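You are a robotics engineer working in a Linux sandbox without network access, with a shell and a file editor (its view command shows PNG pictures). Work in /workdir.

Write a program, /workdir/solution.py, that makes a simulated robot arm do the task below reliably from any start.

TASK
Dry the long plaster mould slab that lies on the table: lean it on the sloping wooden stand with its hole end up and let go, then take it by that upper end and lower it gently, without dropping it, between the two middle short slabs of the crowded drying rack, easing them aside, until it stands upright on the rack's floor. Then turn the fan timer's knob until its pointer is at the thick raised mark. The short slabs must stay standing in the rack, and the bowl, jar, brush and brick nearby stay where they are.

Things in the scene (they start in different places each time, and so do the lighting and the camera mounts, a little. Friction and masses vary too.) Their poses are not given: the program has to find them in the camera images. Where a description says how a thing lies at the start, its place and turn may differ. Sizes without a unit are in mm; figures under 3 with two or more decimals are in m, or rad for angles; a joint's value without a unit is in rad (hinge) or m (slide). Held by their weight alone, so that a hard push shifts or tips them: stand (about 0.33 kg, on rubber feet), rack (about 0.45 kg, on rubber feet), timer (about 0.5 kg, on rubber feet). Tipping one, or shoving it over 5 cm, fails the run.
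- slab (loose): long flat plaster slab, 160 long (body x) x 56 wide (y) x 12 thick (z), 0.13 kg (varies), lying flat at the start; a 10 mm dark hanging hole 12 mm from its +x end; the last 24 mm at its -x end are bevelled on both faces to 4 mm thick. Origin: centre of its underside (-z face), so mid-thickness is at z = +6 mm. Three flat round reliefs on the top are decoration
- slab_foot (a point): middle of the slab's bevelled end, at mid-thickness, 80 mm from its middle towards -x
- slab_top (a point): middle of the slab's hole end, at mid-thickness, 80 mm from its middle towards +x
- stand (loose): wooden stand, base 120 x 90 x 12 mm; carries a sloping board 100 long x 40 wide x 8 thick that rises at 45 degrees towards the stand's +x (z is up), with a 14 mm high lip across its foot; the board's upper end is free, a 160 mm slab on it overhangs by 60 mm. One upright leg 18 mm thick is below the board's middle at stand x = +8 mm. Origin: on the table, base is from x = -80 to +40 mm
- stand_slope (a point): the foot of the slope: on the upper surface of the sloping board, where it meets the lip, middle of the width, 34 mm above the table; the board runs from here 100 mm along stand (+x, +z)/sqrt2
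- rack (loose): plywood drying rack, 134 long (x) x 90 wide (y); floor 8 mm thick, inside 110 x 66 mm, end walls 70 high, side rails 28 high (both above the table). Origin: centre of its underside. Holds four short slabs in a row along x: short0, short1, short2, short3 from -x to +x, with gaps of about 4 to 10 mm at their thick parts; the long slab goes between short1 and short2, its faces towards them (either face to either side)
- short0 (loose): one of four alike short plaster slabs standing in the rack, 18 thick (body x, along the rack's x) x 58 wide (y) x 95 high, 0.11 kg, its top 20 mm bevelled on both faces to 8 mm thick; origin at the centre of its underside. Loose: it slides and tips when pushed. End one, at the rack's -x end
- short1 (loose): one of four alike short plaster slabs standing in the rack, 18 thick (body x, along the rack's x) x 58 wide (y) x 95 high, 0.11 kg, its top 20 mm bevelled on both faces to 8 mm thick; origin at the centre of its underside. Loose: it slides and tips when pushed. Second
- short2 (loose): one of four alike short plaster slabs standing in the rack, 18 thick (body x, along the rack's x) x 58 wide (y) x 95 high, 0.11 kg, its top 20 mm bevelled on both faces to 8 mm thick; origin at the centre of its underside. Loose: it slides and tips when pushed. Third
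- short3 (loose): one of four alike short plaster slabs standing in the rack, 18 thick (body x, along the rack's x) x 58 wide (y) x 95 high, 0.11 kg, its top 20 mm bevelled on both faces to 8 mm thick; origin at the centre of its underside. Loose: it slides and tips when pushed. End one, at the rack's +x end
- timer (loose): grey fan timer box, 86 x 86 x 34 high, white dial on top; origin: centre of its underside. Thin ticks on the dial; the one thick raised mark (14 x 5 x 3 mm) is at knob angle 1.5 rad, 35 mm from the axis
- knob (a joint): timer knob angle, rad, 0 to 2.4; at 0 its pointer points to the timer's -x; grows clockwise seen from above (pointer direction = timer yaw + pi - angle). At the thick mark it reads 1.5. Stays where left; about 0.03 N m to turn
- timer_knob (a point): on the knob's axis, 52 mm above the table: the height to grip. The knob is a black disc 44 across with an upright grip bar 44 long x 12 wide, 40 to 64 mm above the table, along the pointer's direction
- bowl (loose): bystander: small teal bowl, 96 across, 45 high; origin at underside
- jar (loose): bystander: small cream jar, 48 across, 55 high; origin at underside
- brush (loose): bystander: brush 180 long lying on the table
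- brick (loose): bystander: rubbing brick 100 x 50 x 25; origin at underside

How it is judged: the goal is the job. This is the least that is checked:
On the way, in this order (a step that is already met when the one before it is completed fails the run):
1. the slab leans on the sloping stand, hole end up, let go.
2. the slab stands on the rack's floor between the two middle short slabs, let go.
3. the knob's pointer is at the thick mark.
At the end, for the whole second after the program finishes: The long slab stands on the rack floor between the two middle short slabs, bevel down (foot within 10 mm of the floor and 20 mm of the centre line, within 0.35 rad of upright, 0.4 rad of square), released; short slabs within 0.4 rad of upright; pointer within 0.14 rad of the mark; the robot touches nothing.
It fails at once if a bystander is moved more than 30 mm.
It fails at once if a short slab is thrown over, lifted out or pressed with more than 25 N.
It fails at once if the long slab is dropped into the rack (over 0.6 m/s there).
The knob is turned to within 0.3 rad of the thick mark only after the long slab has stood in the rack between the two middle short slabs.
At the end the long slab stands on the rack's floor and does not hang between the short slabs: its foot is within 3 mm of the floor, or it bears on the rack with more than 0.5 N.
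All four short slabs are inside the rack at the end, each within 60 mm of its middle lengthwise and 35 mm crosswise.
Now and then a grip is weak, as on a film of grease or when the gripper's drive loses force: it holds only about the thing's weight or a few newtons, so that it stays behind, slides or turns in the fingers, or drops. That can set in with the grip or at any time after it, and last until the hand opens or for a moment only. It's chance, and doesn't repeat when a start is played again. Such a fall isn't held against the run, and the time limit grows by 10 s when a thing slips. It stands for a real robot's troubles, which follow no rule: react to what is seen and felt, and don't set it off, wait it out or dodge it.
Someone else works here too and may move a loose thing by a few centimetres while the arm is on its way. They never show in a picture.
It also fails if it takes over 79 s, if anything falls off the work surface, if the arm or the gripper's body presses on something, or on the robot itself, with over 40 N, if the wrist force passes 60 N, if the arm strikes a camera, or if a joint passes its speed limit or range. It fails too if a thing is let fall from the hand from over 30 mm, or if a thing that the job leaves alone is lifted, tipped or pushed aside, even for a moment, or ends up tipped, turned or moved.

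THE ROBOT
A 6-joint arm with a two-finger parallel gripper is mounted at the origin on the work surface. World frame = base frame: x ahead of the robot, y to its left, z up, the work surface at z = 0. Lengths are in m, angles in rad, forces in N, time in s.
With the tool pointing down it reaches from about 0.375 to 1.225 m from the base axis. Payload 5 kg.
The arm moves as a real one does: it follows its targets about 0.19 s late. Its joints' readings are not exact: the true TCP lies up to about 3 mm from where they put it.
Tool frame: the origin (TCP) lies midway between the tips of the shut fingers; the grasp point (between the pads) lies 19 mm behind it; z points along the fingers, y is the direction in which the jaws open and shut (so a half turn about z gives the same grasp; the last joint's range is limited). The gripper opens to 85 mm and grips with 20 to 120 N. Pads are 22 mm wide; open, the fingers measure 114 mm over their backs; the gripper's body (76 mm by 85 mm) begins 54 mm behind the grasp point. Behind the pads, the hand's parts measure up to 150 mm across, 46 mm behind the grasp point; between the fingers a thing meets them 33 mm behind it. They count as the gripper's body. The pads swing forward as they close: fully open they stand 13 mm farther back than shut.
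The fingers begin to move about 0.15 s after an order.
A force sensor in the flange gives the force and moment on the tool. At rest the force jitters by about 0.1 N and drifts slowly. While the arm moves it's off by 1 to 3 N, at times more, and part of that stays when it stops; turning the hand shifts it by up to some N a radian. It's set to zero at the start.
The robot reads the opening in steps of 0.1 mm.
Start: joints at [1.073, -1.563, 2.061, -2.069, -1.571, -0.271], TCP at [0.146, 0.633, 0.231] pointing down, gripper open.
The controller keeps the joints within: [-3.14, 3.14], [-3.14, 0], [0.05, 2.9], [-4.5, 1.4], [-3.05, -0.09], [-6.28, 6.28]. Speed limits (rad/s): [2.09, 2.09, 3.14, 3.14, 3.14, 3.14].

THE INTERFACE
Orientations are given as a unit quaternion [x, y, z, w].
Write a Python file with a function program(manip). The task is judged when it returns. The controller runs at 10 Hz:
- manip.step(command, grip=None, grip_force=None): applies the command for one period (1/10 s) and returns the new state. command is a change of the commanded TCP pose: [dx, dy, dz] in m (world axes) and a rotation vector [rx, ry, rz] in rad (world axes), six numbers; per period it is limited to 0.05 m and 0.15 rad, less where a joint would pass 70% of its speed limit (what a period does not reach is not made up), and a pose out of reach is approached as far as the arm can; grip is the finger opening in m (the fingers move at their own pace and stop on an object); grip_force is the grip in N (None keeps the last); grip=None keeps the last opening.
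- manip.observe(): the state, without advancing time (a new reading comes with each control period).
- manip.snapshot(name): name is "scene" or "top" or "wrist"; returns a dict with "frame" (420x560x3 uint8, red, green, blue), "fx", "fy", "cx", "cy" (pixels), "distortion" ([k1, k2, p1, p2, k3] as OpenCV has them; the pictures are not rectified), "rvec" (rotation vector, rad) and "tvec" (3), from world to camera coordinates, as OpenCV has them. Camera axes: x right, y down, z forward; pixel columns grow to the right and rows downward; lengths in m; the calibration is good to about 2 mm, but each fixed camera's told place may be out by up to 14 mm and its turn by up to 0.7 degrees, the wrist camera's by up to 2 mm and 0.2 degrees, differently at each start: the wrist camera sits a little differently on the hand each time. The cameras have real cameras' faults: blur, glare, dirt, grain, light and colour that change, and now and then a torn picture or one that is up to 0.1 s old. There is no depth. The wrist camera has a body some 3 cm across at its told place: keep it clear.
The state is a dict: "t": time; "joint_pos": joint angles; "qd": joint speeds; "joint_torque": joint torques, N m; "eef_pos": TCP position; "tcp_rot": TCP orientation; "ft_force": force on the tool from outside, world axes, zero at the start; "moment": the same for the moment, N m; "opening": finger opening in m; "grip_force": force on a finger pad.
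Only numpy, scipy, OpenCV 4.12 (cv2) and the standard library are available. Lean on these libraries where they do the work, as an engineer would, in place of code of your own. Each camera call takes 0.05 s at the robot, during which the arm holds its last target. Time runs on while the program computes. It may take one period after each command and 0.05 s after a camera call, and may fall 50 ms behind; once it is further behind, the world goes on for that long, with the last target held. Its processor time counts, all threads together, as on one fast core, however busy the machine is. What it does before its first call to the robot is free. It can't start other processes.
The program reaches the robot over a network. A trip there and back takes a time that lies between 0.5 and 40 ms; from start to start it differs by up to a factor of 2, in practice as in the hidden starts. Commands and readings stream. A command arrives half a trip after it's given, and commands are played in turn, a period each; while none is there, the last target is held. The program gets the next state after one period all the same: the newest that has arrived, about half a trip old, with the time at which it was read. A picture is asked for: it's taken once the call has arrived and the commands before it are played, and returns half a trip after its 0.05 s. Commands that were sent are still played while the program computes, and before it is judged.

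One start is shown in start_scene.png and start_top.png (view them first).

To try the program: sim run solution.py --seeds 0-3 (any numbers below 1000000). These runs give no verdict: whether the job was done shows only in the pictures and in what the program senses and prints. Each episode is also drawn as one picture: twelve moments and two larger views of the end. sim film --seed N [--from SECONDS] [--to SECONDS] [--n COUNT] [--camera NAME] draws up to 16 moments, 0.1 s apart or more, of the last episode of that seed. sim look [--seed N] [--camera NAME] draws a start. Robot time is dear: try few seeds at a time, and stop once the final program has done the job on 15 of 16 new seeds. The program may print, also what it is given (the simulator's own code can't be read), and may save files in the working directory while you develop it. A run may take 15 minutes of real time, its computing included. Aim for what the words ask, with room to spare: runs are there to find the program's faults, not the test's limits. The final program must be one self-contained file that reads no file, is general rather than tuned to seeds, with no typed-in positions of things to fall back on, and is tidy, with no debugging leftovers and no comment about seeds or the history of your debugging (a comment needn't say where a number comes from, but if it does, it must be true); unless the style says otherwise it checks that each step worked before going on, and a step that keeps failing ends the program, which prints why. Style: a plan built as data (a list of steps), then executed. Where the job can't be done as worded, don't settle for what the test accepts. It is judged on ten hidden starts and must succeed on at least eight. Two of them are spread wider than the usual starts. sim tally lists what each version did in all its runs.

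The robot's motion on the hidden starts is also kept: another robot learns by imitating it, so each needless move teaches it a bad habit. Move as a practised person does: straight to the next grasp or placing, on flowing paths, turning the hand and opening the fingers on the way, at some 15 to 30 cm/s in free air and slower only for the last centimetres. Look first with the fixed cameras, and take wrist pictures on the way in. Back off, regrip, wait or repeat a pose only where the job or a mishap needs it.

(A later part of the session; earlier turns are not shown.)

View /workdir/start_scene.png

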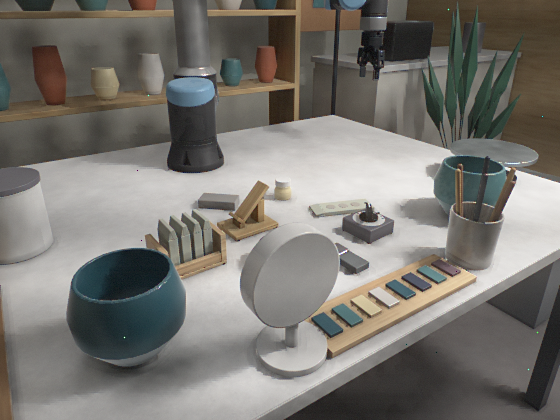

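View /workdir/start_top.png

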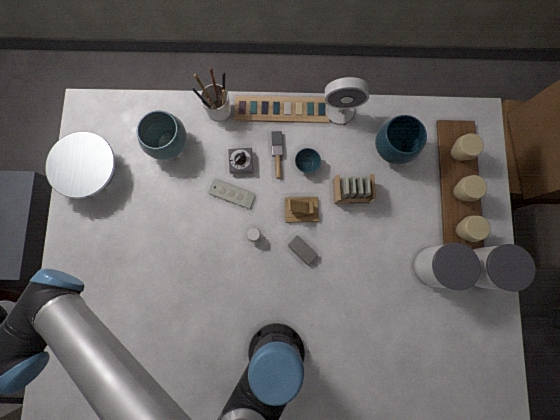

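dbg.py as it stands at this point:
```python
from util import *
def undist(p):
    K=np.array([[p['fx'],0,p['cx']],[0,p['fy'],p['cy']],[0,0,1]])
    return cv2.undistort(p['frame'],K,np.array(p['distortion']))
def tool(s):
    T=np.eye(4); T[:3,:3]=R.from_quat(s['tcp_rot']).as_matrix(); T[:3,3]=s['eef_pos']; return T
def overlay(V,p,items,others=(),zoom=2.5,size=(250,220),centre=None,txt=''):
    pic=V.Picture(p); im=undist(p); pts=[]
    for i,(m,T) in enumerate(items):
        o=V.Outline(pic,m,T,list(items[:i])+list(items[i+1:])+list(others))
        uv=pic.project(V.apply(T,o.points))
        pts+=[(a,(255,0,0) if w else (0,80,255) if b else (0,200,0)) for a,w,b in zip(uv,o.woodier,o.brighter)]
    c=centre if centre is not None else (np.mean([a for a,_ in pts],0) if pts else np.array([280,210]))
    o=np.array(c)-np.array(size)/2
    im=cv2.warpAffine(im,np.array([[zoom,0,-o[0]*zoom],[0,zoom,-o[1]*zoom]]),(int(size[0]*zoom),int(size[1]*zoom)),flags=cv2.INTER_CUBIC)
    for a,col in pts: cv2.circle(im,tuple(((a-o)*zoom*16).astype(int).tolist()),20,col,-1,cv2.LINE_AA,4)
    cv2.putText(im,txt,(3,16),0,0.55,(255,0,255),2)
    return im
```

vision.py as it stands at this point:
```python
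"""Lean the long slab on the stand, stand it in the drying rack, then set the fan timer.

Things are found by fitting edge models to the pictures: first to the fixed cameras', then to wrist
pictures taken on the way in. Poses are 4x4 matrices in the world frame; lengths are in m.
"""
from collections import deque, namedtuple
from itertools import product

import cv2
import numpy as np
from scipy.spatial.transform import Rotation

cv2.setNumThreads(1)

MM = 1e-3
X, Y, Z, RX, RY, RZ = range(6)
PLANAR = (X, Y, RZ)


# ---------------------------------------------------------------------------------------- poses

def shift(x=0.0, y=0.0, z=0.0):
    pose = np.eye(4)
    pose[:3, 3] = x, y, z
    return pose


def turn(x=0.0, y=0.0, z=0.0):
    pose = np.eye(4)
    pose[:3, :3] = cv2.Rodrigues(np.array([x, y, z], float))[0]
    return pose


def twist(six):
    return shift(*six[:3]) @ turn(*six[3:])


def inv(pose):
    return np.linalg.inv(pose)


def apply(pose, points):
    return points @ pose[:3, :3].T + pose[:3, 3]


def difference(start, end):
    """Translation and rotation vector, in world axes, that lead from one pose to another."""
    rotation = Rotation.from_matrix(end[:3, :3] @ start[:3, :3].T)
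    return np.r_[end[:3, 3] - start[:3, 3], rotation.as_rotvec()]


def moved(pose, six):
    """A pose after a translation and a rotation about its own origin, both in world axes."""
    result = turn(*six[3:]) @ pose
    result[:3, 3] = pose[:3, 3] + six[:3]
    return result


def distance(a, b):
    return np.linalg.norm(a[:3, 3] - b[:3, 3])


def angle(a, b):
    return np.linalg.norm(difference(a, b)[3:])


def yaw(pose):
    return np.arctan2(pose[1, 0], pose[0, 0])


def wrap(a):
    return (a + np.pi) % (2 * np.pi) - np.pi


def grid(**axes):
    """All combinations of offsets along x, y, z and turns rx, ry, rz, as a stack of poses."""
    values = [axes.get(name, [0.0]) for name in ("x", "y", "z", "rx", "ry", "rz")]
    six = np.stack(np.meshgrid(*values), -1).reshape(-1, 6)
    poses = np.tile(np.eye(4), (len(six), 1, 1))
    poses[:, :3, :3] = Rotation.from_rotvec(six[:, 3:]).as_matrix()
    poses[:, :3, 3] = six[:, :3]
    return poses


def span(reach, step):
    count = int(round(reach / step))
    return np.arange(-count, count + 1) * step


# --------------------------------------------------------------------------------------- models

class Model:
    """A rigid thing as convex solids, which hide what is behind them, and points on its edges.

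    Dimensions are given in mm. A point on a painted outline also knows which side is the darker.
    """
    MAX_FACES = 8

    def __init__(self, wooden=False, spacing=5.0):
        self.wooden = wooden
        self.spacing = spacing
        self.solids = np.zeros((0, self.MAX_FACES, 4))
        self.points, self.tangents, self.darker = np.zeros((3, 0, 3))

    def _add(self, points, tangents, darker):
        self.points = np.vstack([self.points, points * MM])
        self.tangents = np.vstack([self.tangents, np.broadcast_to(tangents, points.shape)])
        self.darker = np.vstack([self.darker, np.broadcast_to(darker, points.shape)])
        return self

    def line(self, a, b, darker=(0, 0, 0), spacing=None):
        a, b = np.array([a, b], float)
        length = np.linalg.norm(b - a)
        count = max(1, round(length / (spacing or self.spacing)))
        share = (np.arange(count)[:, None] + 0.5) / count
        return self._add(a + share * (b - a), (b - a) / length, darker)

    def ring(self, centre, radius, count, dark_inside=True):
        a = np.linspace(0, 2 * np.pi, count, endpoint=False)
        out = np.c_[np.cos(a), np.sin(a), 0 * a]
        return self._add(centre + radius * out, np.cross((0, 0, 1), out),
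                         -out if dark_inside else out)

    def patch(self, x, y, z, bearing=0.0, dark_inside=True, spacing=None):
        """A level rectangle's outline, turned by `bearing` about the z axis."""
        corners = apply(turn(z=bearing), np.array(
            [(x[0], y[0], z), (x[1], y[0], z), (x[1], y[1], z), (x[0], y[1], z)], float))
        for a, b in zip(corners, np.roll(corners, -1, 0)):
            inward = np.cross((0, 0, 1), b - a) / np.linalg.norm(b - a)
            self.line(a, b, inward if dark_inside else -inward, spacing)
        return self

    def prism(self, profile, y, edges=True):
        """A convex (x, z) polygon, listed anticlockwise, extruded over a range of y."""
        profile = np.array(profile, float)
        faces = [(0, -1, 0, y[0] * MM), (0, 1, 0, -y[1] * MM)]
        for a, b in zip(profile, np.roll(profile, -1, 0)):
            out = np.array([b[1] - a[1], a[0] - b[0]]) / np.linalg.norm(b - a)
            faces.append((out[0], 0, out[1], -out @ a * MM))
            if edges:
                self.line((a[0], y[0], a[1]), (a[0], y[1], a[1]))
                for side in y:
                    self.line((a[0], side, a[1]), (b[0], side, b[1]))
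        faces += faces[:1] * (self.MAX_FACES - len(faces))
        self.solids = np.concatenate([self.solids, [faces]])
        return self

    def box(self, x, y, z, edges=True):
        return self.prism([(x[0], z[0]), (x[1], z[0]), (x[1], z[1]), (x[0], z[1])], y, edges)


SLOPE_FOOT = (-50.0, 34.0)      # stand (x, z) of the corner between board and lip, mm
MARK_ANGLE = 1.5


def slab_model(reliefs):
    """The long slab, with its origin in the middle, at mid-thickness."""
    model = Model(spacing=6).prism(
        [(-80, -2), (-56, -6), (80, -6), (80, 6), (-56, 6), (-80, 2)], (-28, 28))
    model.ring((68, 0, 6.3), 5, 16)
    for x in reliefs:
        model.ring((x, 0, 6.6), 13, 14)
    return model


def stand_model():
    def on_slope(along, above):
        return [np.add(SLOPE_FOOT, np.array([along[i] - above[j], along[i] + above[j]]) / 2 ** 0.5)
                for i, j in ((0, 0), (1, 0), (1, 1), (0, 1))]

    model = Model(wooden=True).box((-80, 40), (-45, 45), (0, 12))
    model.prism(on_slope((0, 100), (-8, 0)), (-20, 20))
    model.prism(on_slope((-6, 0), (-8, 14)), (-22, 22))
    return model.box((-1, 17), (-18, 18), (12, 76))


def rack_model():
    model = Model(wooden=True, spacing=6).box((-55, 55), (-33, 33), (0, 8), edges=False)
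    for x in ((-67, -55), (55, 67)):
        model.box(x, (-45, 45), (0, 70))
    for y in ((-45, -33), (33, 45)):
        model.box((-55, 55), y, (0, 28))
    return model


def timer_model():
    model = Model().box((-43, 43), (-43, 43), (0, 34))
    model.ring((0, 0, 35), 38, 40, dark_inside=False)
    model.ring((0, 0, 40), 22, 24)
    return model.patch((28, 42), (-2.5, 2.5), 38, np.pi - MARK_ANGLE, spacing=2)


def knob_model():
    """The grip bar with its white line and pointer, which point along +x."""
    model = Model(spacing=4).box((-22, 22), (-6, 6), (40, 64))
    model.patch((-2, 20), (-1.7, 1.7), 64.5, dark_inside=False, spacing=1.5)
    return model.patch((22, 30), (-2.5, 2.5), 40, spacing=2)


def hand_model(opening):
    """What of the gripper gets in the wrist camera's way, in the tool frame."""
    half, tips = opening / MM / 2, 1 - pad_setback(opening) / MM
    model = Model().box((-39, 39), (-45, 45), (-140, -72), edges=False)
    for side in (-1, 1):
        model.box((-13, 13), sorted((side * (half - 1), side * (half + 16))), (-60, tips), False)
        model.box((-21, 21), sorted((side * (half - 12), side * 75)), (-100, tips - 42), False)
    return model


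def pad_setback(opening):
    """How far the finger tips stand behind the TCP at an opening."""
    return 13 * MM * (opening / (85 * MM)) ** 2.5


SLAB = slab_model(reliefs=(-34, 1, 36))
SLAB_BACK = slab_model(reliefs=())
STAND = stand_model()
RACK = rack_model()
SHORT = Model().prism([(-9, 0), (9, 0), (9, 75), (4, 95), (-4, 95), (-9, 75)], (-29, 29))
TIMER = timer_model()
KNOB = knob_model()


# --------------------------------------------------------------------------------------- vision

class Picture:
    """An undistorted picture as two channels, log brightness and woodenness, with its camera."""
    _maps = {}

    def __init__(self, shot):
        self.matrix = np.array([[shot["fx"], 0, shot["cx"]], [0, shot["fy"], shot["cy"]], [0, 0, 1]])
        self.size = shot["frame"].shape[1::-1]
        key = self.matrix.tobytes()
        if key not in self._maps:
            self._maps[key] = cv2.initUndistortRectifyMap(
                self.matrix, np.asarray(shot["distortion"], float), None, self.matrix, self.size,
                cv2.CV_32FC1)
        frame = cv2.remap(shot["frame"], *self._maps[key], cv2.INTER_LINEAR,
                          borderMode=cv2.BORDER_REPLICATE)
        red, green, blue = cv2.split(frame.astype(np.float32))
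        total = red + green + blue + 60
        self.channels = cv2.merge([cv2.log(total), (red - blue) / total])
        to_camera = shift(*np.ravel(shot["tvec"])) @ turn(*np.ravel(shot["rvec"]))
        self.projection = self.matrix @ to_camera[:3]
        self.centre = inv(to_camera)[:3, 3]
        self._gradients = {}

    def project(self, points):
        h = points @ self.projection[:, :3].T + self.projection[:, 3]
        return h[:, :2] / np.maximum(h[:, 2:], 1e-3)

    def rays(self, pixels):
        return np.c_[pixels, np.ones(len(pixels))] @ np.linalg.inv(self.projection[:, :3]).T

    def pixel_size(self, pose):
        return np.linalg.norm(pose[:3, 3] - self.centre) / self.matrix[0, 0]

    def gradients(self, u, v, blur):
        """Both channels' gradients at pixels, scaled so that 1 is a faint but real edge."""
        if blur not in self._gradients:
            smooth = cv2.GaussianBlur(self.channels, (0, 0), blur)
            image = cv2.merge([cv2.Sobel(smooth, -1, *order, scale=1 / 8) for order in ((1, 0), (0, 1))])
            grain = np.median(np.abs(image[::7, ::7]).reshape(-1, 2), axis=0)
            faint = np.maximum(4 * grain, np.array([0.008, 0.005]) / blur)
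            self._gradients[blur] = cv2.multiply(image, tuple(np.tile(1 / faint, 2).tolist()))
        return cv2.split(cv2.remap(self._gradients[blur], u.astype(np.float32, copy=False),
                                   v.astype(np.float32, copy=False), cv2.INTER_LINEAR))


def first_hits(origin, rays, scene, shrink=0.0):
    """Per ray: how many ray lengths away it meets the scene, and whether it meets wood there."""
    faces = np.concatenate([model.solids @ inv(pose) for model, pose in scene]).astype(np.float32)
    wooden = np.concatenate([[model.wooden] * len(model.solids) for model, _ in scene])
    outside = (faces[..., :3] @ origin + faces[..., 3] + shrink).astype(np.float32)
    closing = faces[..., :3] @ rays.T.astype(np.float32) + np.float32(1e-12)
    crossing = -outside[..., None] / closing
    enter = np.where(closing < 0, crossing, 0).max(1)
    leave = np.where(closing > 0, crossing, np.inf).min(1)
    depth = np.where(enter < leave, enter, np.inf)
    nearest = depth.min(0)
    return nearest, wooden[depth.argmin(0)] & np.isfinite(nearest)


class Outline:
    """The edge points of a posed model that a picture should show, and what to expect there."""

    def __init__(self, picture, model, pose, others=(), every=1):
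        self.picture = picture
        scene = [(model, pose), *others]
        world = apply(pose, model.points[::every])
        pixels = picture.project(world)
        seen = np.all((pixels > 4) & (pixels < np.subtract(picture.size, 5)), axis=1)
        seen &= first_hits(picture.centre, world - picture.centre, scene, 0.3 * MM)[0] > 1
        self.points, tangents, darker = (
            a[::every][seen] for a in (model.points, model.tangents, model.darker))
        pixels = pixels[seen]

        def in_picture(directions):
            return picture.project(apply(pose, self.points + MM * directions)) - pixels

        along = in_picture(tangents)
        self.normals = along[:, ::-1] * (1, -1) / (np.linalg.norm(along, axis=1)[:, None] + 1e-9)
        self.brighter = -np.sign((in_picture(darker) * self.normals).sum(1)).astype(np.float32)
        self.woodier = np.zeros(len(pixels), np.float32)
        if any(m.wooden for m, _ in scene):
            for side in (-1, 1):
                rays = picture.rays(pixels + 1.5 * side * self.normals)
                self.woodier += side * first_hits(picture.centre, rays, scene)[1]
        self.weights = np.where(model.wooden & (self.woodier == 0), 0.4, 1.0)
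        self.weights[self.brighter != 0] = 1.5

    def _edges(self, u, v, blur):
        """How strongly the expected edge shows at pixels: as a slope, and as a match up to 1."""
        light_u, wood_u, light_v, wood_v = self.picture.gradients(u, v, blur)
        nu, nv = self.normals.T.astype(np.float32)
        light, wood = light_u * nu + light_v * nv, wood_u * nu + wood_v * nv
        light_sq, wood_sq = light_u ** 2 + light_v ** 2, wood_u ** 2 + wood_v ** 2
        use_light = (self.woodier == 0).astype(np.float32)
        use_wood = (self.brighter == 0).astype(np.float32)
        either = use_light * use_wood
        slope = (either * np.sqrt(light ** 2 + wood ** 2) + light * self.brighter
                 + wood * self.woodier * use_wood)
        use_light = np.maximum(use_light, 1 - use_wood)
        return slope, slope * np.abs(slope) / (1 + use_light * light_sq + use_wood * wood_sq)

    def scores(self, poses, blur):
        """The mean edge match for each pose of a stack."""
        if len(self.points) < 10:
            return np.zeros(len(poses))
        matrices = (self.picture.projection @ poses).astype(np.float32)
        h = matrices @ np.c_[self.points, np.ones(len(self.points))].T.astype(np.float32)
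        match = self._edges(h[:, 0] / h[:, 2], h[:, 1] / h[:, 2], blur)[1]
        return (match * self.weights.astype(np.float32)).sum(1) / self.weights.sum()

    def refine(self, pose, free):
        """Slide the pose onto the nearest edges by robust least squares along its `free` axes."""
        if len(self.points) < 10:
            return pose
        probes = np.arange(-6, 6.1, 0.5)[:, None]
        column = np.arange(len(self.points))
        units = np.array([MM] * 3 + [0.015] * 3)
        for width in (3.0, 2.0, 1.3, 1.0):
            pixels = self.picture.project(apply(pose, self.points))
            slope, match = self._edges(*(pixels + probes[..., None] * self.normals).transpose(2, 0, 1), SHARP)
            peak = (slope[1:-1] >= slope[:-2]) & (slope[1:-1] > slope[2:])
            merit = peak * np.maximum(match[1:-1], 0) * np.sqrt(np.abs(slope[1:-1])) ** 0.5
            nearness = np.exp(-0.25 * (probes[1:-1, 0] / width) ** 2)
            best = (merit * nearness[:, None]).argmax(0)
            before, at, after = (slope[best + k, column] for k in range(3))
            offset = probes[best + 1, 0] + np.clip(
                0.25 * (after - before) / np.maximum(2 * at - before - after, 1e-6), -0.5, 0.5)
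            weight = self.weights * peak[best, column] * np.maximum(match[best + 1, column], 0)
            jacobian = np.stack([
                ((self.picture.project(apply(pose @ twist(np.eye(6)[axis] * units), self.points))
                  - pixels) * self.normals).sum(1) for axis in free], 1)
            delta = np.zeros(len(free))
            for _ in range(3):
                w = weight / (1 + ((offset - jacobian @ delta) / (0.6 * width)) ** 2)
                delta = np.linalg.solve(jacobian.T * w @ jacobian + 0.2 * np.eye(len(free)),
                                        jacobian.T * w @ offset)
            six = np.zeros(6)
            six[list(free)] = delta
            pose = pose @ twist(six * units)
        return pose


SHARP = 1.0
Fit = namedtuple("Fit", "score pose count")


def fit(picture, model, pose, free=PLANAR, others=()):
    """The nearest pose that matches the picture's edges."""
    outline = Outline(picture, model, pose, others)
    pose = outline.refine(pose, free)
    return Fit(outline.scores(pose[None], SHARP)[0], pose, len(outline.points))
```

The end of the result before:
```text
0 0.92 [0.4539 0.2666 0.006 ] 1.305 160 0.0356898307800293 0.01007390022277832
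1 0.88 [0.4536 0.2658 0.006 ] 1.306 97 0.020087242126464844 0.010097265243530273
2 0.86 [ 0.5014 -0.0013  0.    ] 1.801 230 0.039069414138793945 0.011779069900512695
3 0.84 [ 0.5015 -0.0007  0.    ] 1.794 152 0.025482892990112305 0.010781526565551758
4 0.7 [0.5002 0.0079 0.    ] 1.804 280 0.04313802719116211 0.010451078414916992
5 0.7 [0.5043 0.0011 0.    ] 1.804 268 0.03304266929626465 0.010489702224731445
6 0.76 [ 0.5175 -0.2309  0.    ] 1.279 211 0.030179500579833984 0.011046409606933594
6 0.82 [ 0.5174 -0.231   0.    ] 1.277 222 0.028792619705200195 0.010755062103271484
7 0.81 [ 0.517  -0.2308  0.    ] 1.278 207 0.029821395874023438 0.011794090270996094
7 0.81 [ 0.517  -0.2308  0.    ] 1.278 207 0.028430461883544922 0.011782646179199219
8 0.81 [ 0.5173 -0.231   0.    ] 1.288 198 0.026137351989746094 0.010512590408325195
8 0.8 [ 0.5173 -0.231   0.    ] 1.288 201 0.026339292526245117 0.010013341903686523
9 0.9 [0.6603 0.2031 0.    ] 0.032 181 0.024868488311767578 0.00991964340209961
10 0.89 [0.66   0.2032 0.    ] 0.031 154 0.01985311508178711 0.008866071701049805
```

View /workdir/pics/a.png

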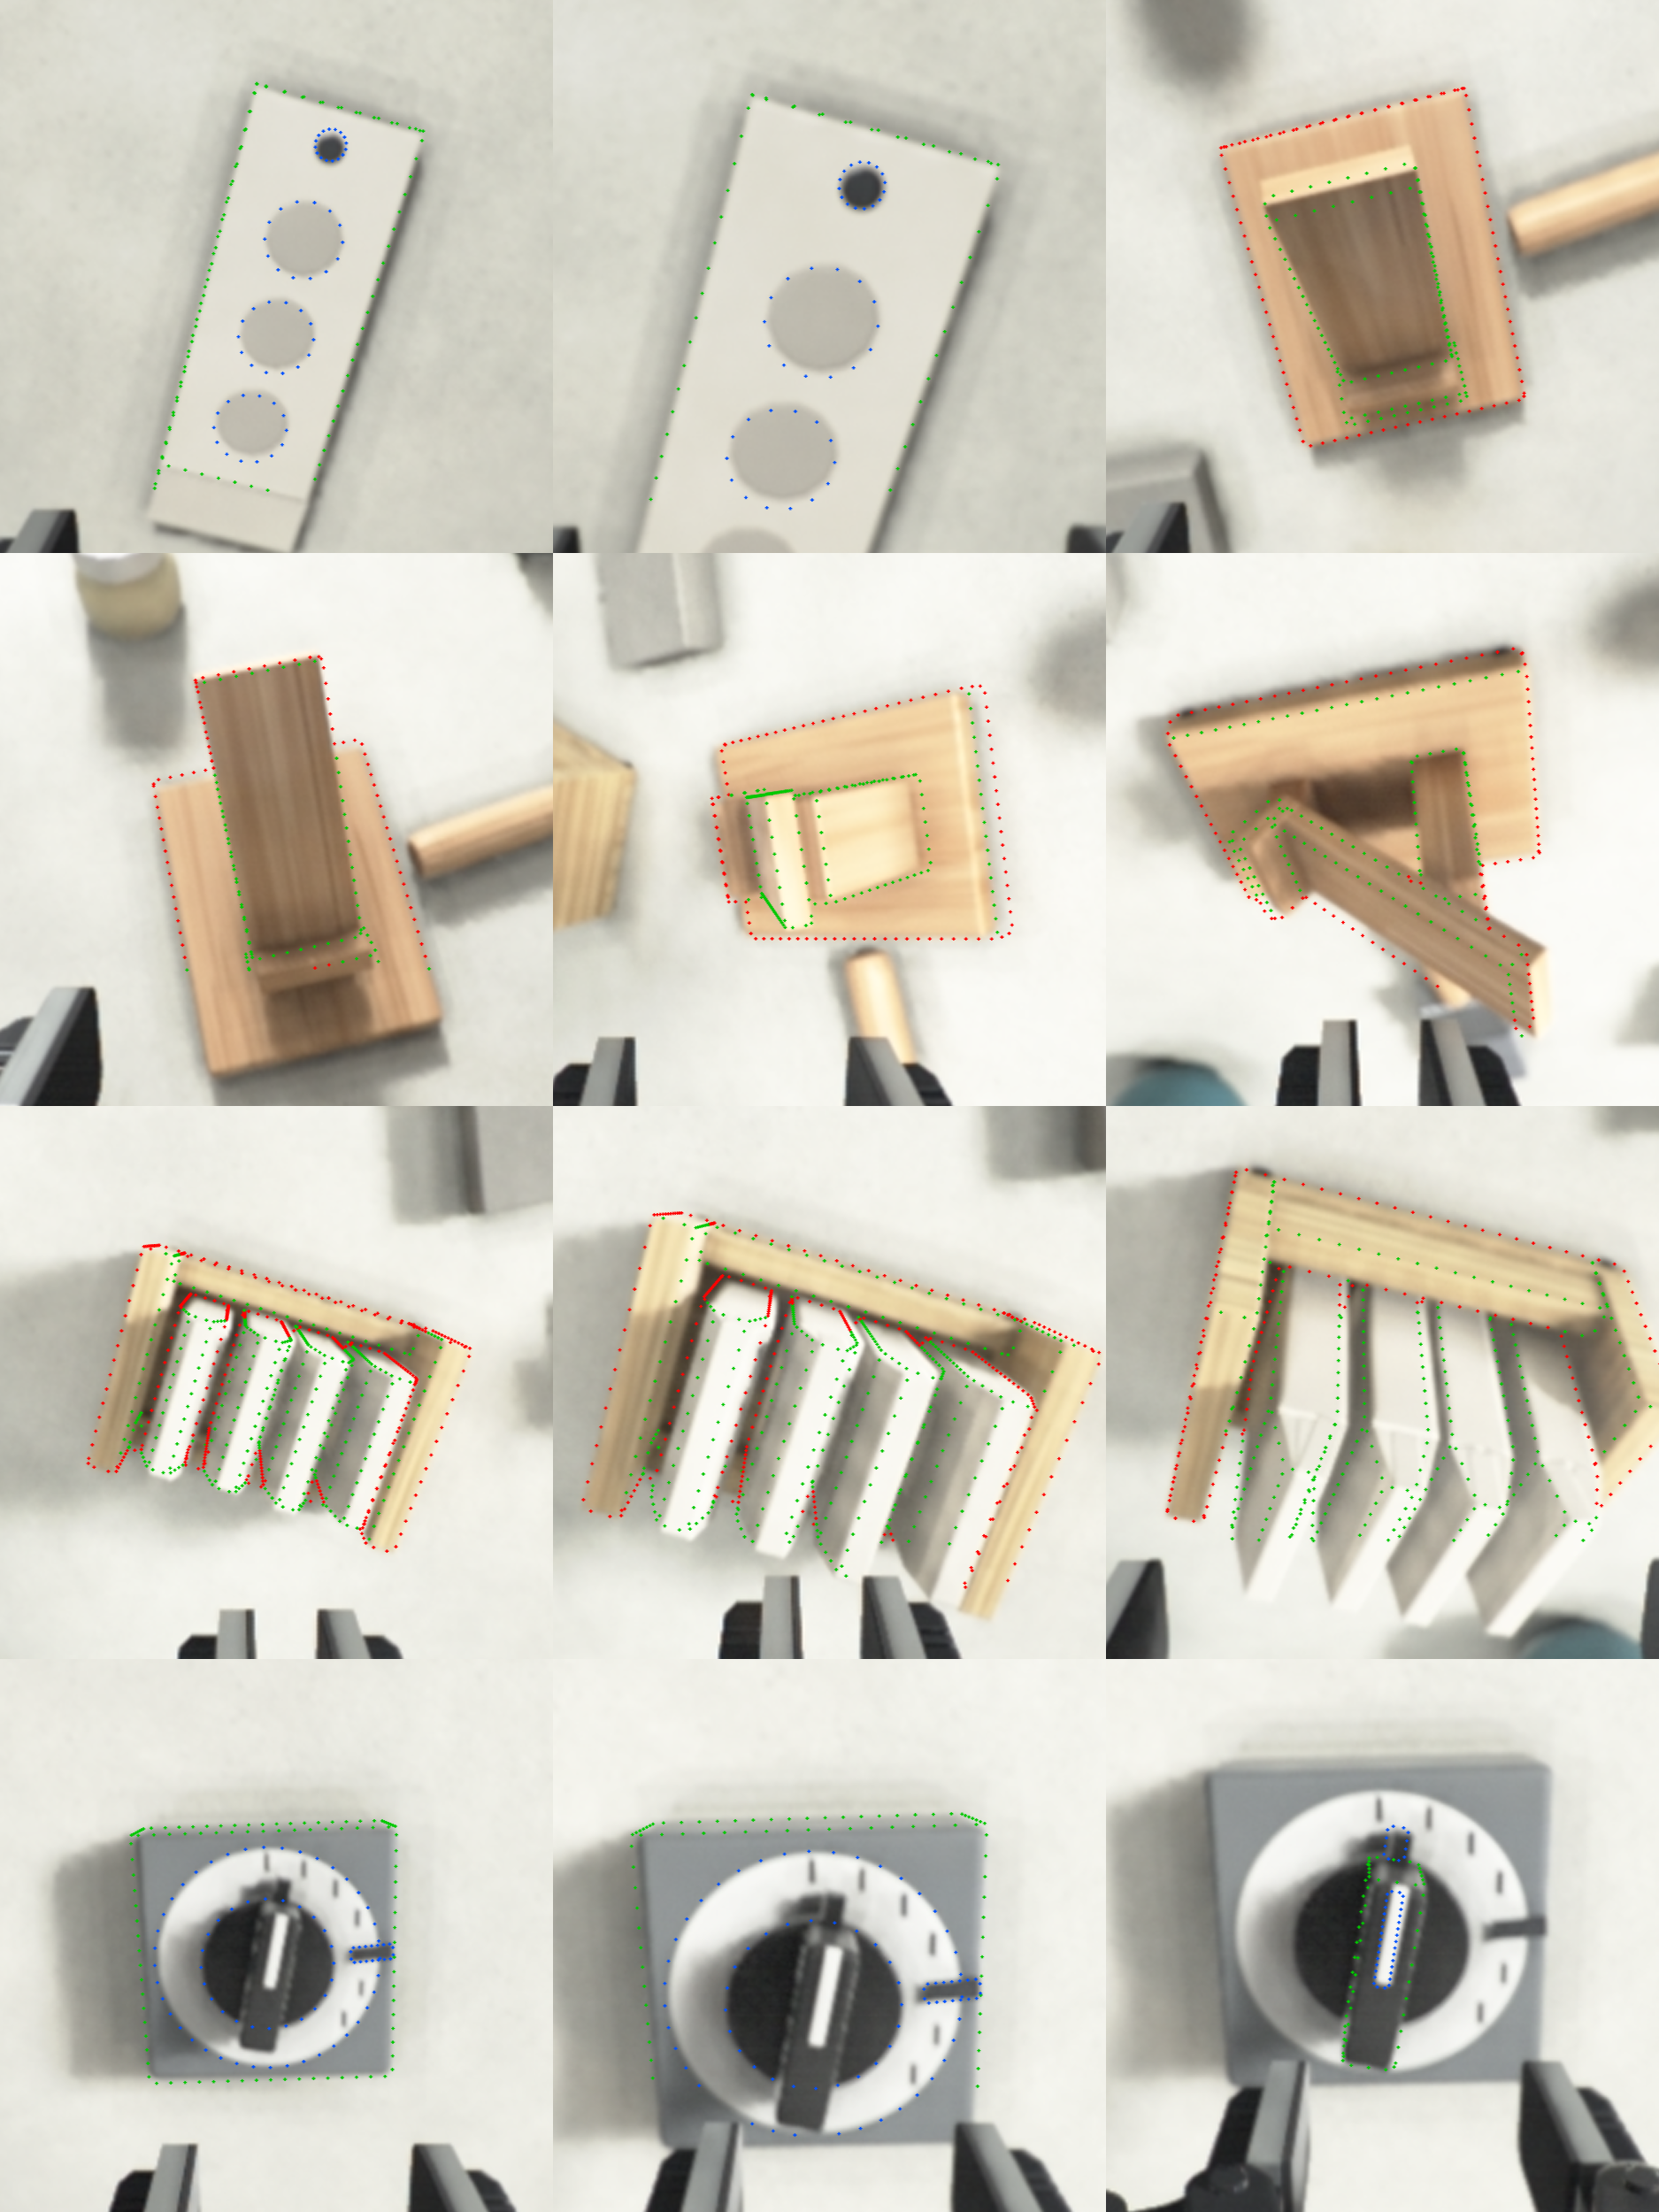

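```bash
cd /workdir && cat > t2.py <<'E'
from dbg import *
import vision as V, time
from vision import *
from scipy.optimize import minimize
o,l=pickle.load(open('d/close.pkl','rb'))
pics={i:Picture(o[i][1]) for i in (2,3,4,5)}
def sc(m,T,pics): 
    r=0
    for p in pics:
        O=Outline(p,m,T); uv=p.project(apply(T,O.points)); s=O._edges(uv[None,:,0],uv[None,:,1],1.0)[0]
        r+=np.sqrt(np.maximum(s,0)).mean()
    return r
for sx in np.arange(-50,-41,1.):
    V.SLOPE_FOOT=(sx,34); m=stand_model()
    out=[fit(p,m,fit(p,m,shift(.502,0)@turn(z=1.8)).pose) for p in pics.values()]
    print(sx,round(sum(sc(m,f.pose,[p]) for f,p in zip(out,pics.values())),2),[(round(f.score,2),*(f.pose[:2,3]*1000).round(1).tolist()) for f in out])
V.SLOPE_FOOT=(-45,34); m=stand_model()
ims=[overlay(V,o[i][1],[(m,fit(pics[i],m,fit(pics[i],m,shift(.502,0)@turn(z=1.8)).pose).pose)],size=(224,224)) for i in (3,4,5)]
def hand_model(opening):
    half, tips = opening / MM / 2, 1 - pad_setback(opening) / MM
    model = Model().box((-30, 30), (-45, 45), (-140, -75), edges=False)
    for side in (-1, 1):
        model.box((-12, 12), sorted((side * (half - 1), side * (half + 15))), (-60, tips), False)
        model.box((-18, 18), sorted((side * (half/2 - 1), side * 70)), (-100, tips - 48), False)
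    return model
for i in (1,4,5):
    p,s=o[i][1:]; pic=Picture(p); im=undist(p)
    uv=np.stack(np.meshgrid(np.arange(560),np.arange(420)),-1).reshape(-1,2)
    k=np.isfinite(first_hits(pic.centre,pic.rays(uv),[(hand_model(s['opening']),tool(s))])[0]).reshape(420,560)
    im[k,0]=150; ims.append(np.pad(im,((0,140),(0,0),(0,0))))
sheet(ims,3,'pics/a.png')
E
python3 t2.py
```

View /workdir/pics/a.png

```text
-50.0 7.5 [(np.float64(0.86), 501.4, -1.3), (np.float64(0.84), 502.1, -3.1), (np.float64(0.68), 501.6, 2.0), (np.float64(0.68), 504.3, 1.1)]
-49.0 7.67 [(np.float64(0.86), 501.4, -1.3), (np.float64(0.86), 502.1, -2.9), (np.float64(0.69), 501.7, 2.0), (np.float64(0.73), 504.4, 1.0)]
-48.0 7.89 [(np.float64(0.87), 501.4, -1.3), (np.float64(0.89), 502.0, -2.9), (np.float64(0.72), 501.6, 2.2), (np.float64(0.77), 504.4, 0.9)]
-47.0 8.33 [(np.float64(0.88), 501.4, -1.2), (np.float64(0.9), 502.1, -3.2), (np.float64(0.79), 501.0, 4.5), (np.float64(0.79), 504.3, 1.0)]
-46.0 8.58 [(np.float64(0.9), 501.4, -1.2), (np.float64(0.9), 502.1, -3.4), (np.float64(0.82), 501.2, 4.0), (np.float64(0.82), 504.1, 1.1)]
-45.0 8.55 [(np.float64(0.89), 501.4, -1.4), (np.float64(0.88), 502.2, -3.6), (np.float64(0.81), 501.4, 2.9), (np.float64(0.84), 504.2, 1.1)]
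-44.0 8.23 [(np.float64(0.87), 501.4, -1.4), (np.float64(0.85), 502.1, -3.2), (np.float64(0.81), 501.6, 2.1), (np.float64(0.83), 504.5, 0.8)]
-43.0 7.93 [(np.float64(0.84), 501.4, -1.3), (np.float64(0.81), 502.1, -3.2), (np.float64(0.82), 501.7, 1.7), (np.float64(0.81), 504.8, 0.6)]
-42.0 7.82 [(np.float64(0.84), 501.4, -1.3), (np.float64(0.8), 502.2, -3.2), (np.float64(0.83), 501.9, 1.0), (np.float64(0.74), 504.8, 0.7)]
```

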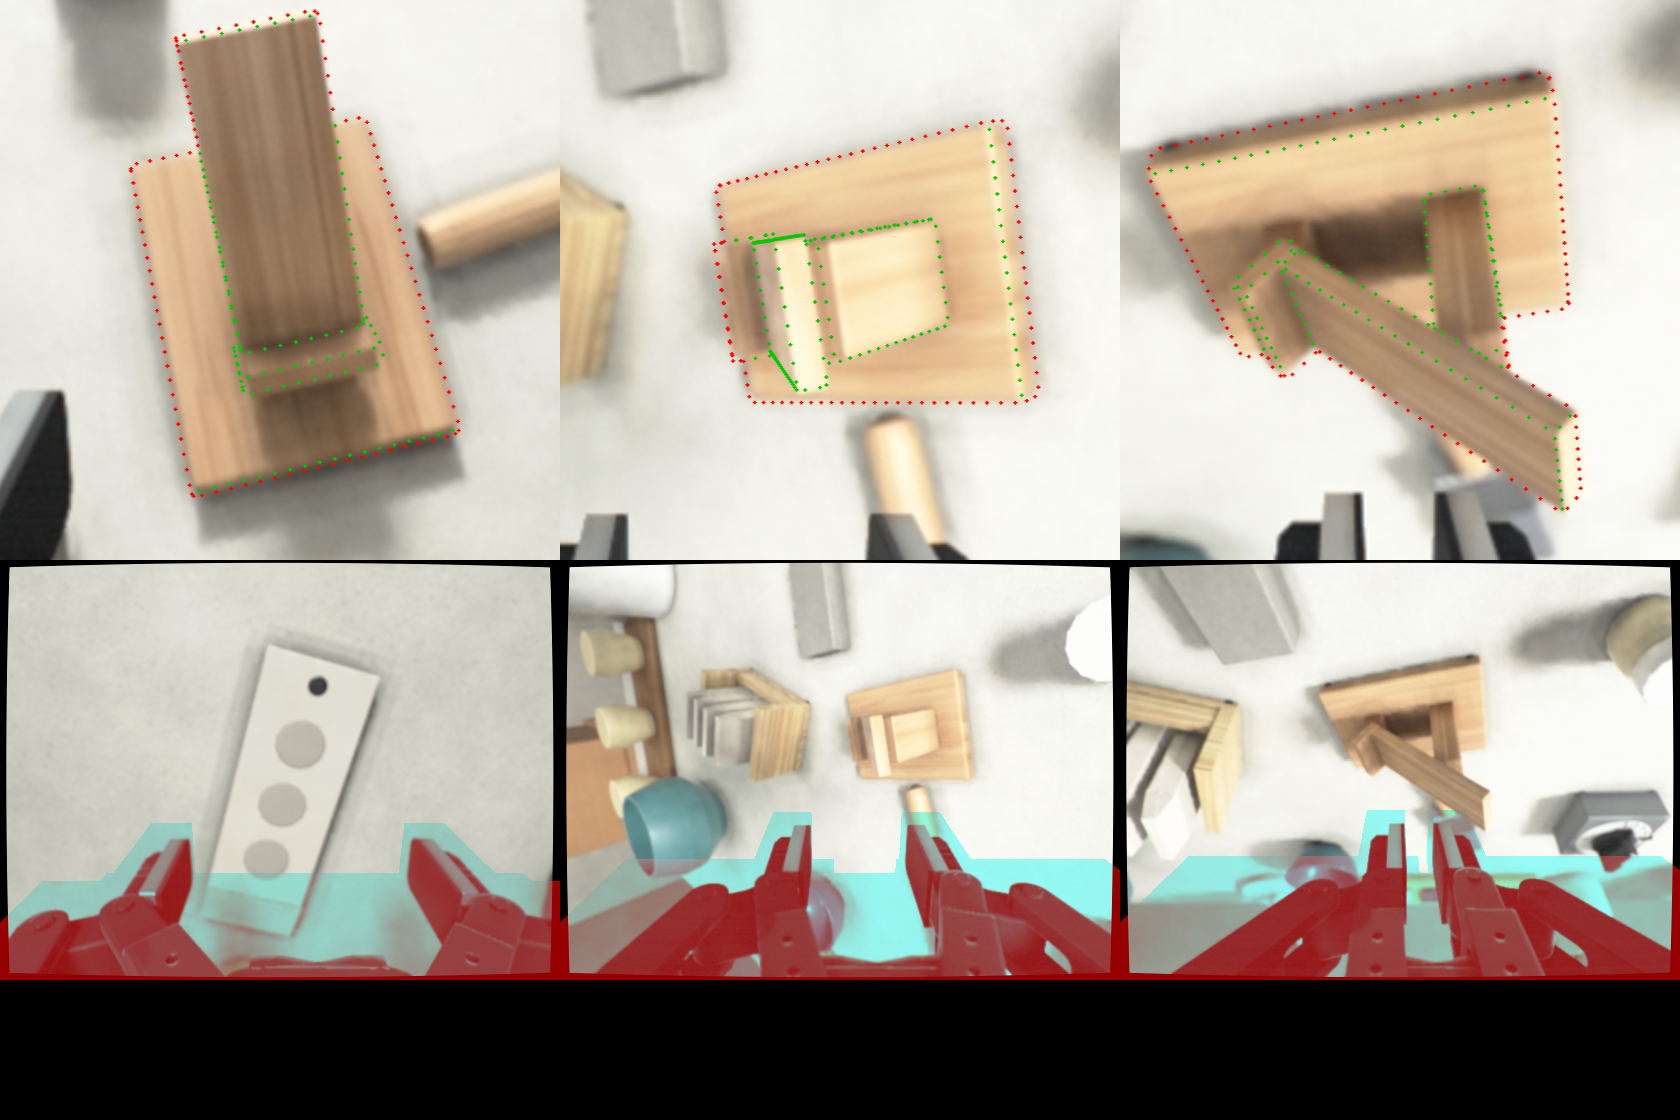

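```bash
cd /workdir && python3 - <<'E'
s=open('vision.py').read()
s=s.replace("SLOPE_FOOT = (-50.0, 34.0)","SLOPE_FOOT = (-45.5, 34.0)")
s=s.replace("""    model = Model().box((-39, 39), (-45, 45), (-140, -72), edges=False)
""","""    model = Model().box((-18, 18), (-45, 45), (-140, -83), edges=False)
""").replace("""        model.box((-13, 13), sorted((side * (half - 1), side * (half + 16))), (-60, tips), False)
        model.box((-21, 21), sorted((side * (half - 12), side * 75)), (-100, tips - 42), False)
""","""        model.box((-9, 9), sorted((side * (half - 1), side * (half + 14))), (-60, tips), False)
        model.box((-14, 14), sorted((side * (half / 2 + 3), side * 70)), (-100, tips - 47), False)
""").replace("(-34, 1, 36)","(-34, 1, 36)").replace("(0, 0, 35), 38, 40","(0, 0, 35), 37.7, 40")
s+='''

def search(picture, model, poses, others=(), blur=2.0, every=2):
    """The best of a stack of similar poses, and its score."""
    scores = Outline(picture, model, poses[len(poses) // 2], others, every).scores(poses, blur)
    return scores.max(), poses[scores.argmax()]


def spots(picture, height, channel, inner, outer, count):
    """Places on a level within reach where a channel most exceeds its surroundings.

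    `inner` and `outer` are the blur radii for spot and surroundings; swapped, they give the lows.
    """
    cell = 3 * MM
    (x0, x1), (y0, y1) = WORK_AREA
    to_level = np.array([[cell, 0, x0], [0, cell, y0], [0, 0, height], [0, 0, 1]])
    level = cv2.warpPerspective(
        picture.channels[..., channel], picture.projection @ to_level,
        (int((x1 - x0) / cell), int((y1 - y0) / cell)),
        flags=cv2.INTER_LINEAR | cv2.WARP_INVERSE_MAP, borderMode=cv2.BORDER_REPLICATE)
    excess = (cv2.GaussianBlur(level, (0, 0), inner / cell)
              - cv2.GaussianBlur(level, (0, 0), outer / cell))
    rows, columns = np.nonzero(excess == cv2.dilate(excess, np.ones((9, 9))))
    best = np.argsort(-excess[rows, columns])[:count]
    return [shift(x0 + cell * columns[i], y0 + cell * rows[i]) for i in best]


def find(picture, model, starts, nearby, others=lambda pose: ()):
    """Fits, best first, from the most promising of many starts, each tried at `nearby` offsets."""
    rough = sorted((search(picture, model, start @ nearby, others(start), 1.4, 3) for start in starts),
                   key=lambda found: -found[0])
    fits = [fit(picture, model, pose, others=others(pose)) for _, pose in rough[:6]]
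    return sorted(fits, key=lambda found: -found.score)


WORK_AREA = ((0.2, 0.9), (-0.6, 0.6))
def shorts_in(rack, offsets=(-0.038, -0.0127, 0.0127, 0.038)):
    return [(SHORT, rack @ shift(x, 0, 8 * MM)) for x in offsets]

def find_slab(picture, model=SLAB):
    holes = spots(picture, 12 * MM, 0, 8 * MM, 2.5 * MM, 25)
    lying = shift(-68 * MM, 0, 6 * MM)
    around = grid(x=span(2 * MM, 2 * MM), y=span(2 * MM, 2 * MM), rz=span(np.pi, 0.04)) @ lying
    ...
'''
open('vision.py','w').write(s)
E
cat > t3.py <<'E'
from dbg import *
import vision as V, time
from vision import *
o,l=pickle.load(open('d/close.pkl','rb'))
for idx,m,T,oth in (((0,1),SLAB,shift(.454,.266,.006)@turn(z=1.3),0),((2,3,4,5),STAND,shift(.502,0)@turn(z=1.8),0),((6,7,8),RACK,shift(.517,-.231)@turn(z=1.28),1),((9,10),TIMER,shift(.66,.203)@turn(z=.03),0)):
  for i in idx:
    p,s=o[i][1:]; pic=Picture(p); ot=[(hand_model(s['opening']),tool(s))]+(shorts_in(T) if oth else [])
    P=T
    for k in range(3): f=fit(pic,m,P,(X,Y,Z,RZ),ot); P=f.pose
    print(i,round(f.score,2),(P[:3,3]*1000).round(1),round(yaw(P),3))
E
python3 t3.py
```

```text
0 0.93 [453.9 266.    4.1] 1.306
1 0.88 [453.8 265.8   4.7] 1.306
2 0.9 [ 5.014e+02 -1.400e+00 -5.000e-01] 1.801
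3 0.91 [502.2  -2.8  -3.4] 1.799
4 0.82 [ 5.022e+02  2.000e-01 -3.900e+00] 1.8
5 0.83 [505.2   1.2  -1.3] 1.799
6 0.82 [ 517.5 -230.9   -1.2] 1.277
7 0.8 [ 517.1 -230.7   -0.7] 1.278
8 0.81 [ 516.7 -230.9    1.4] 1.287
9 0.9 [661.2 203.3  -4.4] 0.028
10 0.88 [660.3 203.4  -2.5] 0.028
```

```bash
cd /workdir && python3 - <<'E'
s=open('vision.py').read()
s=s[:s.index("def search(")]
s=s.replace('''        self.points, tangents, darker = (''','''        self.points, self.tangents, darker = (''')
s=s.replace('''        def in_picture(directions):
            return picture.project(apply(pose, self.points + MM * directions)) - pixels

        along = in_picture(tangents)
        self.normals = along[:, ::-1] * (1, -1) / (np.linalg.norm(along, axis=1)[:, None] + 1e-9)
        self.brighter = -np.sign((in_picture(darker) * self.normals).sum(1)).astype(np.float32)
''','''        self.normals = np.concatenate(self._project(pose[None])[2:]).T
        darker = picture.project(apply(pose, self.points + MM * darker)) - pixels
        self.brighter = -np.sign((darker.round(6) * self.normals).sum(1)).astype(np.float32)
''').replace("        pixels = pixels[seen]\n\n","        pixels = pixels[seen]\n")
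s=s.replace('''    def _edges(self, u, v, blur):''','''    def _project(self, poses):
        """Per pose and point: the pixel (u, v) and the edge's unit normal there."""
        matrices = (self.picture.projection @ poses).astype(np.float32).transpose(1, 0, 2)
        hu, hv, depth = matrices[..., :3] @ self.points.T.astype(np.float32) + matrices[..., 3:]
        tu, tv, tw = matrices[..., :3] @ self.tangents.T.astype(np.float32)
        u, v = hu / depth, hv / depth
        nu, nv = tv - v * tw, u * tw - tu
        length = np.sqrt(nu * nu + nv * nv) + np.float32(1e-6)
        return u, v, nu / length, nv / length

    def _edges(self, u, v, nu, nv, blur):''').replace("        nu, nv = self.normals.T.astype(np.float32)\n","")
s=s.replace('''        matrices = (self.picture.projection @ poses).astype(np.float32)
        h = matrices @ np.c_[self.points, np.ones(len(self.points))].T.astype(np.float32)
        match = self._edges(h[:, 0] / h[:, 2], h[:, 1] / h[:, 2], blur)[1]
''','''        match = np.vstack([self._edges(*self._project(poses[i:i + 100]), blur)[1]
                           for i in range(0, len(poses), 100)])
''')
s=s.replace('''            slope, match = self._edges(*(pixels + probes[..., None] * self.normals).transpose(2, 0, 1), SHARP)
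''','''            (u, v), (nu, nv) = pixels.T, self.normals.T
            slope, match = self._edges(u + probes * nu, v + probes * nv, nu, nv, SHARP)
''')
s+='''def search(picture, model, pose, offsets, others=(), blur=2.0):
    """The best-matching of a pose's `offsets`, coarsely scored on some of the edge points."""
    outline = Outline(picture, model, pose, others, every=3)
    poses = pose @ offsets
    scores = outline.scores(poses, blur)
    return Fit(scores.max(), poses[scores.argmax()], len(outline.points))


def spots(picture, height, channel, inner, outer, count):
    """Places on a level of the work area where a channel most exceeds its surroundings.

    `inner` and `outer` are the blur radii for spot and surroundings; swapped, they give the lows.
    """
    cell = min(inner, outer) / 3 if min(inner, outer) > 9 * MM else 3 * MM
    (x0, x1), (y0, y1) = WORK_AREA
    to_level = np.array([[cell, 0, x0], [0, cell, y0], [0, 0, height], [0, 0, 1]])
    level = cv2.warpPerspective(
        picture.channels[..., channel], picture.projection @ to_level,
        (int((x1 - x0) / cell), int((y1 - y0) / cell)),
        flags=cv2.INTER_LINEAR | cv2.WARP_INVERSE_MAP, borderMode=cv2.BORDER_REPLICATE)
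    excess = (cv2.GaussianBlur(level, (0, 0), inner / cell)
              - cv2.GaussianBlur(level, (0, 0), outer / cell))
    rows, columns = np.nonzero(excess == cv2.dilate(excess, np.ones((7, 7))))
    best = np.argsort(-excess[rows, columns])[:count]
    return [shift(x0 + cell * columns[i], y0 + cell * rows[i]) for i in best]


def best_first(fits):
    return sorted(fits, key=lambda found: -found.score)


def find(picture, model, starts, offsets, contents=lambda pose: ()):
    """Fits, best first, from the most promising of many starts."""
    rough = best_first(search(picture, model, start, offsets, contents(start), 1.4) for start in starts)
    return best_first(fit(picture, model, found.pose, PLANAR, contents(found.pose))
                      for found in rough[:6])


WORK_AREA = ((0.2, 0.9), (-0.6, 0.6))
def shorts_in(rack, offsets=(-0.038, -0.0127, 0.0127, 0.038)):
    return [(SHORT, rack @ shift(x, 0, 8 * MM)) for x in offsets]


def find_slab(picture, model=SLAB):
    to_hole = shift(68 * MM)
    holes = spots(picture, 12 * MM, 0, 8 * MM, 2.5 * MM, 60)
    starts = [hole @ shift(z=6 * MM) @ inv(to_hole) for hole in holes]
    return find(picture, model, starts, to_hole @ grid(rz=span(np.pi, 0.03)) @ inv(to_hole))


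def find_wooden(picture, model, middle, turns, contents=lambda pose: ()):
    blobs = spots(picture, 25 * MM, 1, 36 * MM, 80 * MM, 6)
    starts = [blob @ turn(z=a) @ shift(-middle) for blob in blobs for a in np.arange(0, turns, np.pi / 6)]
    offsets = grid(x=span(0.021, 0.007), y=span(0.021, 0.007), rz=span(0.21, 0.105))
    return find(picture, model, starts, offsets, contents)


def find_timer(picture):
    knobs = spots(picture, 45 * MM, 0, 24 * MM, 12 * MM, 10)
    return find(picture, TIMER, knobs, grid(x=span(0.006, 0.004), y=span(0.006, 0.004), rz=span(np.pi, 0.1)))
'''
open('vision.py','w').write(s)
E
cat > t4.py <<'E'
from dbg import *
import vision as V, time, sys
from vision import *
ims=[]
for i in range(16):
    o=pickle.load(open(f'd/start_{i}.pkl','rb')); p=o[0][1]; pic=Picture(p); sc=Picture(o[1][1]); items=[]; line=f'{i:2d}'
    for m,f in ((SLAB,lambda:find_slab(pic)),(STAND,lambda:find_wooden(pic,STAND,-.02,2*np.pi)),(RACK,lambda:find_wooden(pic,RACK,0,np.pi,shorts_in)),(TIMER,lambda:find_timer(pic))):
        t=time.process_time(); r=f(); t=time.process_time()-t; b=r[0]
        alt=[x.score for x in r if distance(x.pose,b.pose)>.02 or angle(x.pose,b.pose)>.3]+[0]
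        line+=' | %.2f/%.2f %4.0f %4.0f %5.2f %3.0fms'%(b.score,alt[0],*b.pose[:2,3]*1000,yaw(b.pose),t*1000); items.append((m,b.pose))
    print(line); ims.append(overlay(V,p,items,size=(240,130),zoom=2))
sheet(ims,4,'pics/a.png')
E
python3 t4.py
```

```text
 0 | 0.47/0.46  493 -247  1.24  72ms | 0.81/0.78  509    1  1.78 100ms | 0.43/0.43  884  -60  1.63  62ms | 0.71/0.40  668  203  0.00  54ms
 1 | 0.73/0.54  443  260  1.92  68ms | 0.83/0.77  540   43  1.58 100ms | 0.40/0.38  541   25  1.58  64ms | 0.75/0.35  623  232 -0.17  54ms
 2 | 0.72/0.53  516  174  1.11  74ms | 0.84/0.81  560  -12  1.45 101ms | 0.48/0.40  559  -27  1.47  65ms | 0.77/0.43  648  132  0.26  56ms
 3 | 0.82/0.51  500  164  1.72  74ms | 0.85/0.80  519  -25  1.52 108ms | 0.46/0.44  517  -48  1.50  71ms | 0.78/0.45  668  179 -0.30  59ms
 4 | 0.69/0.50  525  183  0.97  70ms | 0.85/0.81  517  -69  1.40 101ms | 0.74/0.48  580 -256  1.56  67ms | 0.78/0.38  668  176  0.14  56ms
 5 | 0.52/0.52  531 -106  0.71  75ms | 0.85/0.79  537  -69  1.26 109ms | 0.45/0.39  528  -95  1.26  62ms | 0.75/0.36  685  160 -0.14  53ms
 6 | 0.63/0.48  476  168  1.43  68ms | 0.81/0.78  597    7  1.45  99ms | 0.54/0.48  910  307  1.85  61ms | 0.76/0.45  684  160 -0.03  55ms
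 7 | 0.80/0.50  438  301  1.35  72ms | 0.86/0.82  545  -56  1.70  98ms | 0.47/0.47  570  -60  0.07  58ms | 0.79/0.37  619   96 -0.27  52ms
 8 | 0.69/0.48  421  298  1.80  64ms | 0.84/0.81  512  -44  1.59  91ms | 0.52/0.44  511  -68  1.60  55ms | 0.77/0.39  681  131 -0.24  46ms
 9 | 0.65/0.45  497  249  1.64  56ms | 0.87/0.82  545  -53  1.61  85ms | 0.52/0.45  544  -78  1.58  55ms | 0.75/0.39  703  129  0.09  50ms
10 | 0.75/0.51  549  194  1.28  59ms | 0.86/0.83  502  -45  1.75  87ms | 0.49/0.42  506  -70  1.75  56ms | 0.75/0.36  651  117 -0.27  49ms
11 | 0.50/0.45  565 -253  1.59  62ms | 0.82/0.76  504   15  1.40  87ms | 0.42/0.40  499   -2  1.39  54ms | 0.77/0.41  637  140 -0.06  47ms
12 | 0.87/0.50  522  241  1.25  60ms | 0.86/0.81  485   29  1.48  89ms | 0.48/0.44  482   11  1.55  61ms | 0.80/0.39  671   80  0.09  53ms
13 | 0.75/0.43  533  244  1.47  64ms | 0.84/0.80  481  -14  1.30  94ms | 0.83/0.53  514 -249  1.78  62ms | 0.75/0.37  689  124 -0.02  51ms
14 | 0.77/0.45  553  193  1.74  62ms | 0.84/0.82  481  -13  1.65  95ms | 0.49/0.42  483  -39  1.66  58ms | 0.76/0.41  674   91  0.03  50ms
15 | 0.82/0.55  480  220  1.27  62ms | 0.85/0.82  513  -42  1.44  91ms | 0.85/0.46  465 -240  1.80  58ms | 0.79/0.33  632  130  0.05  49ms
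```

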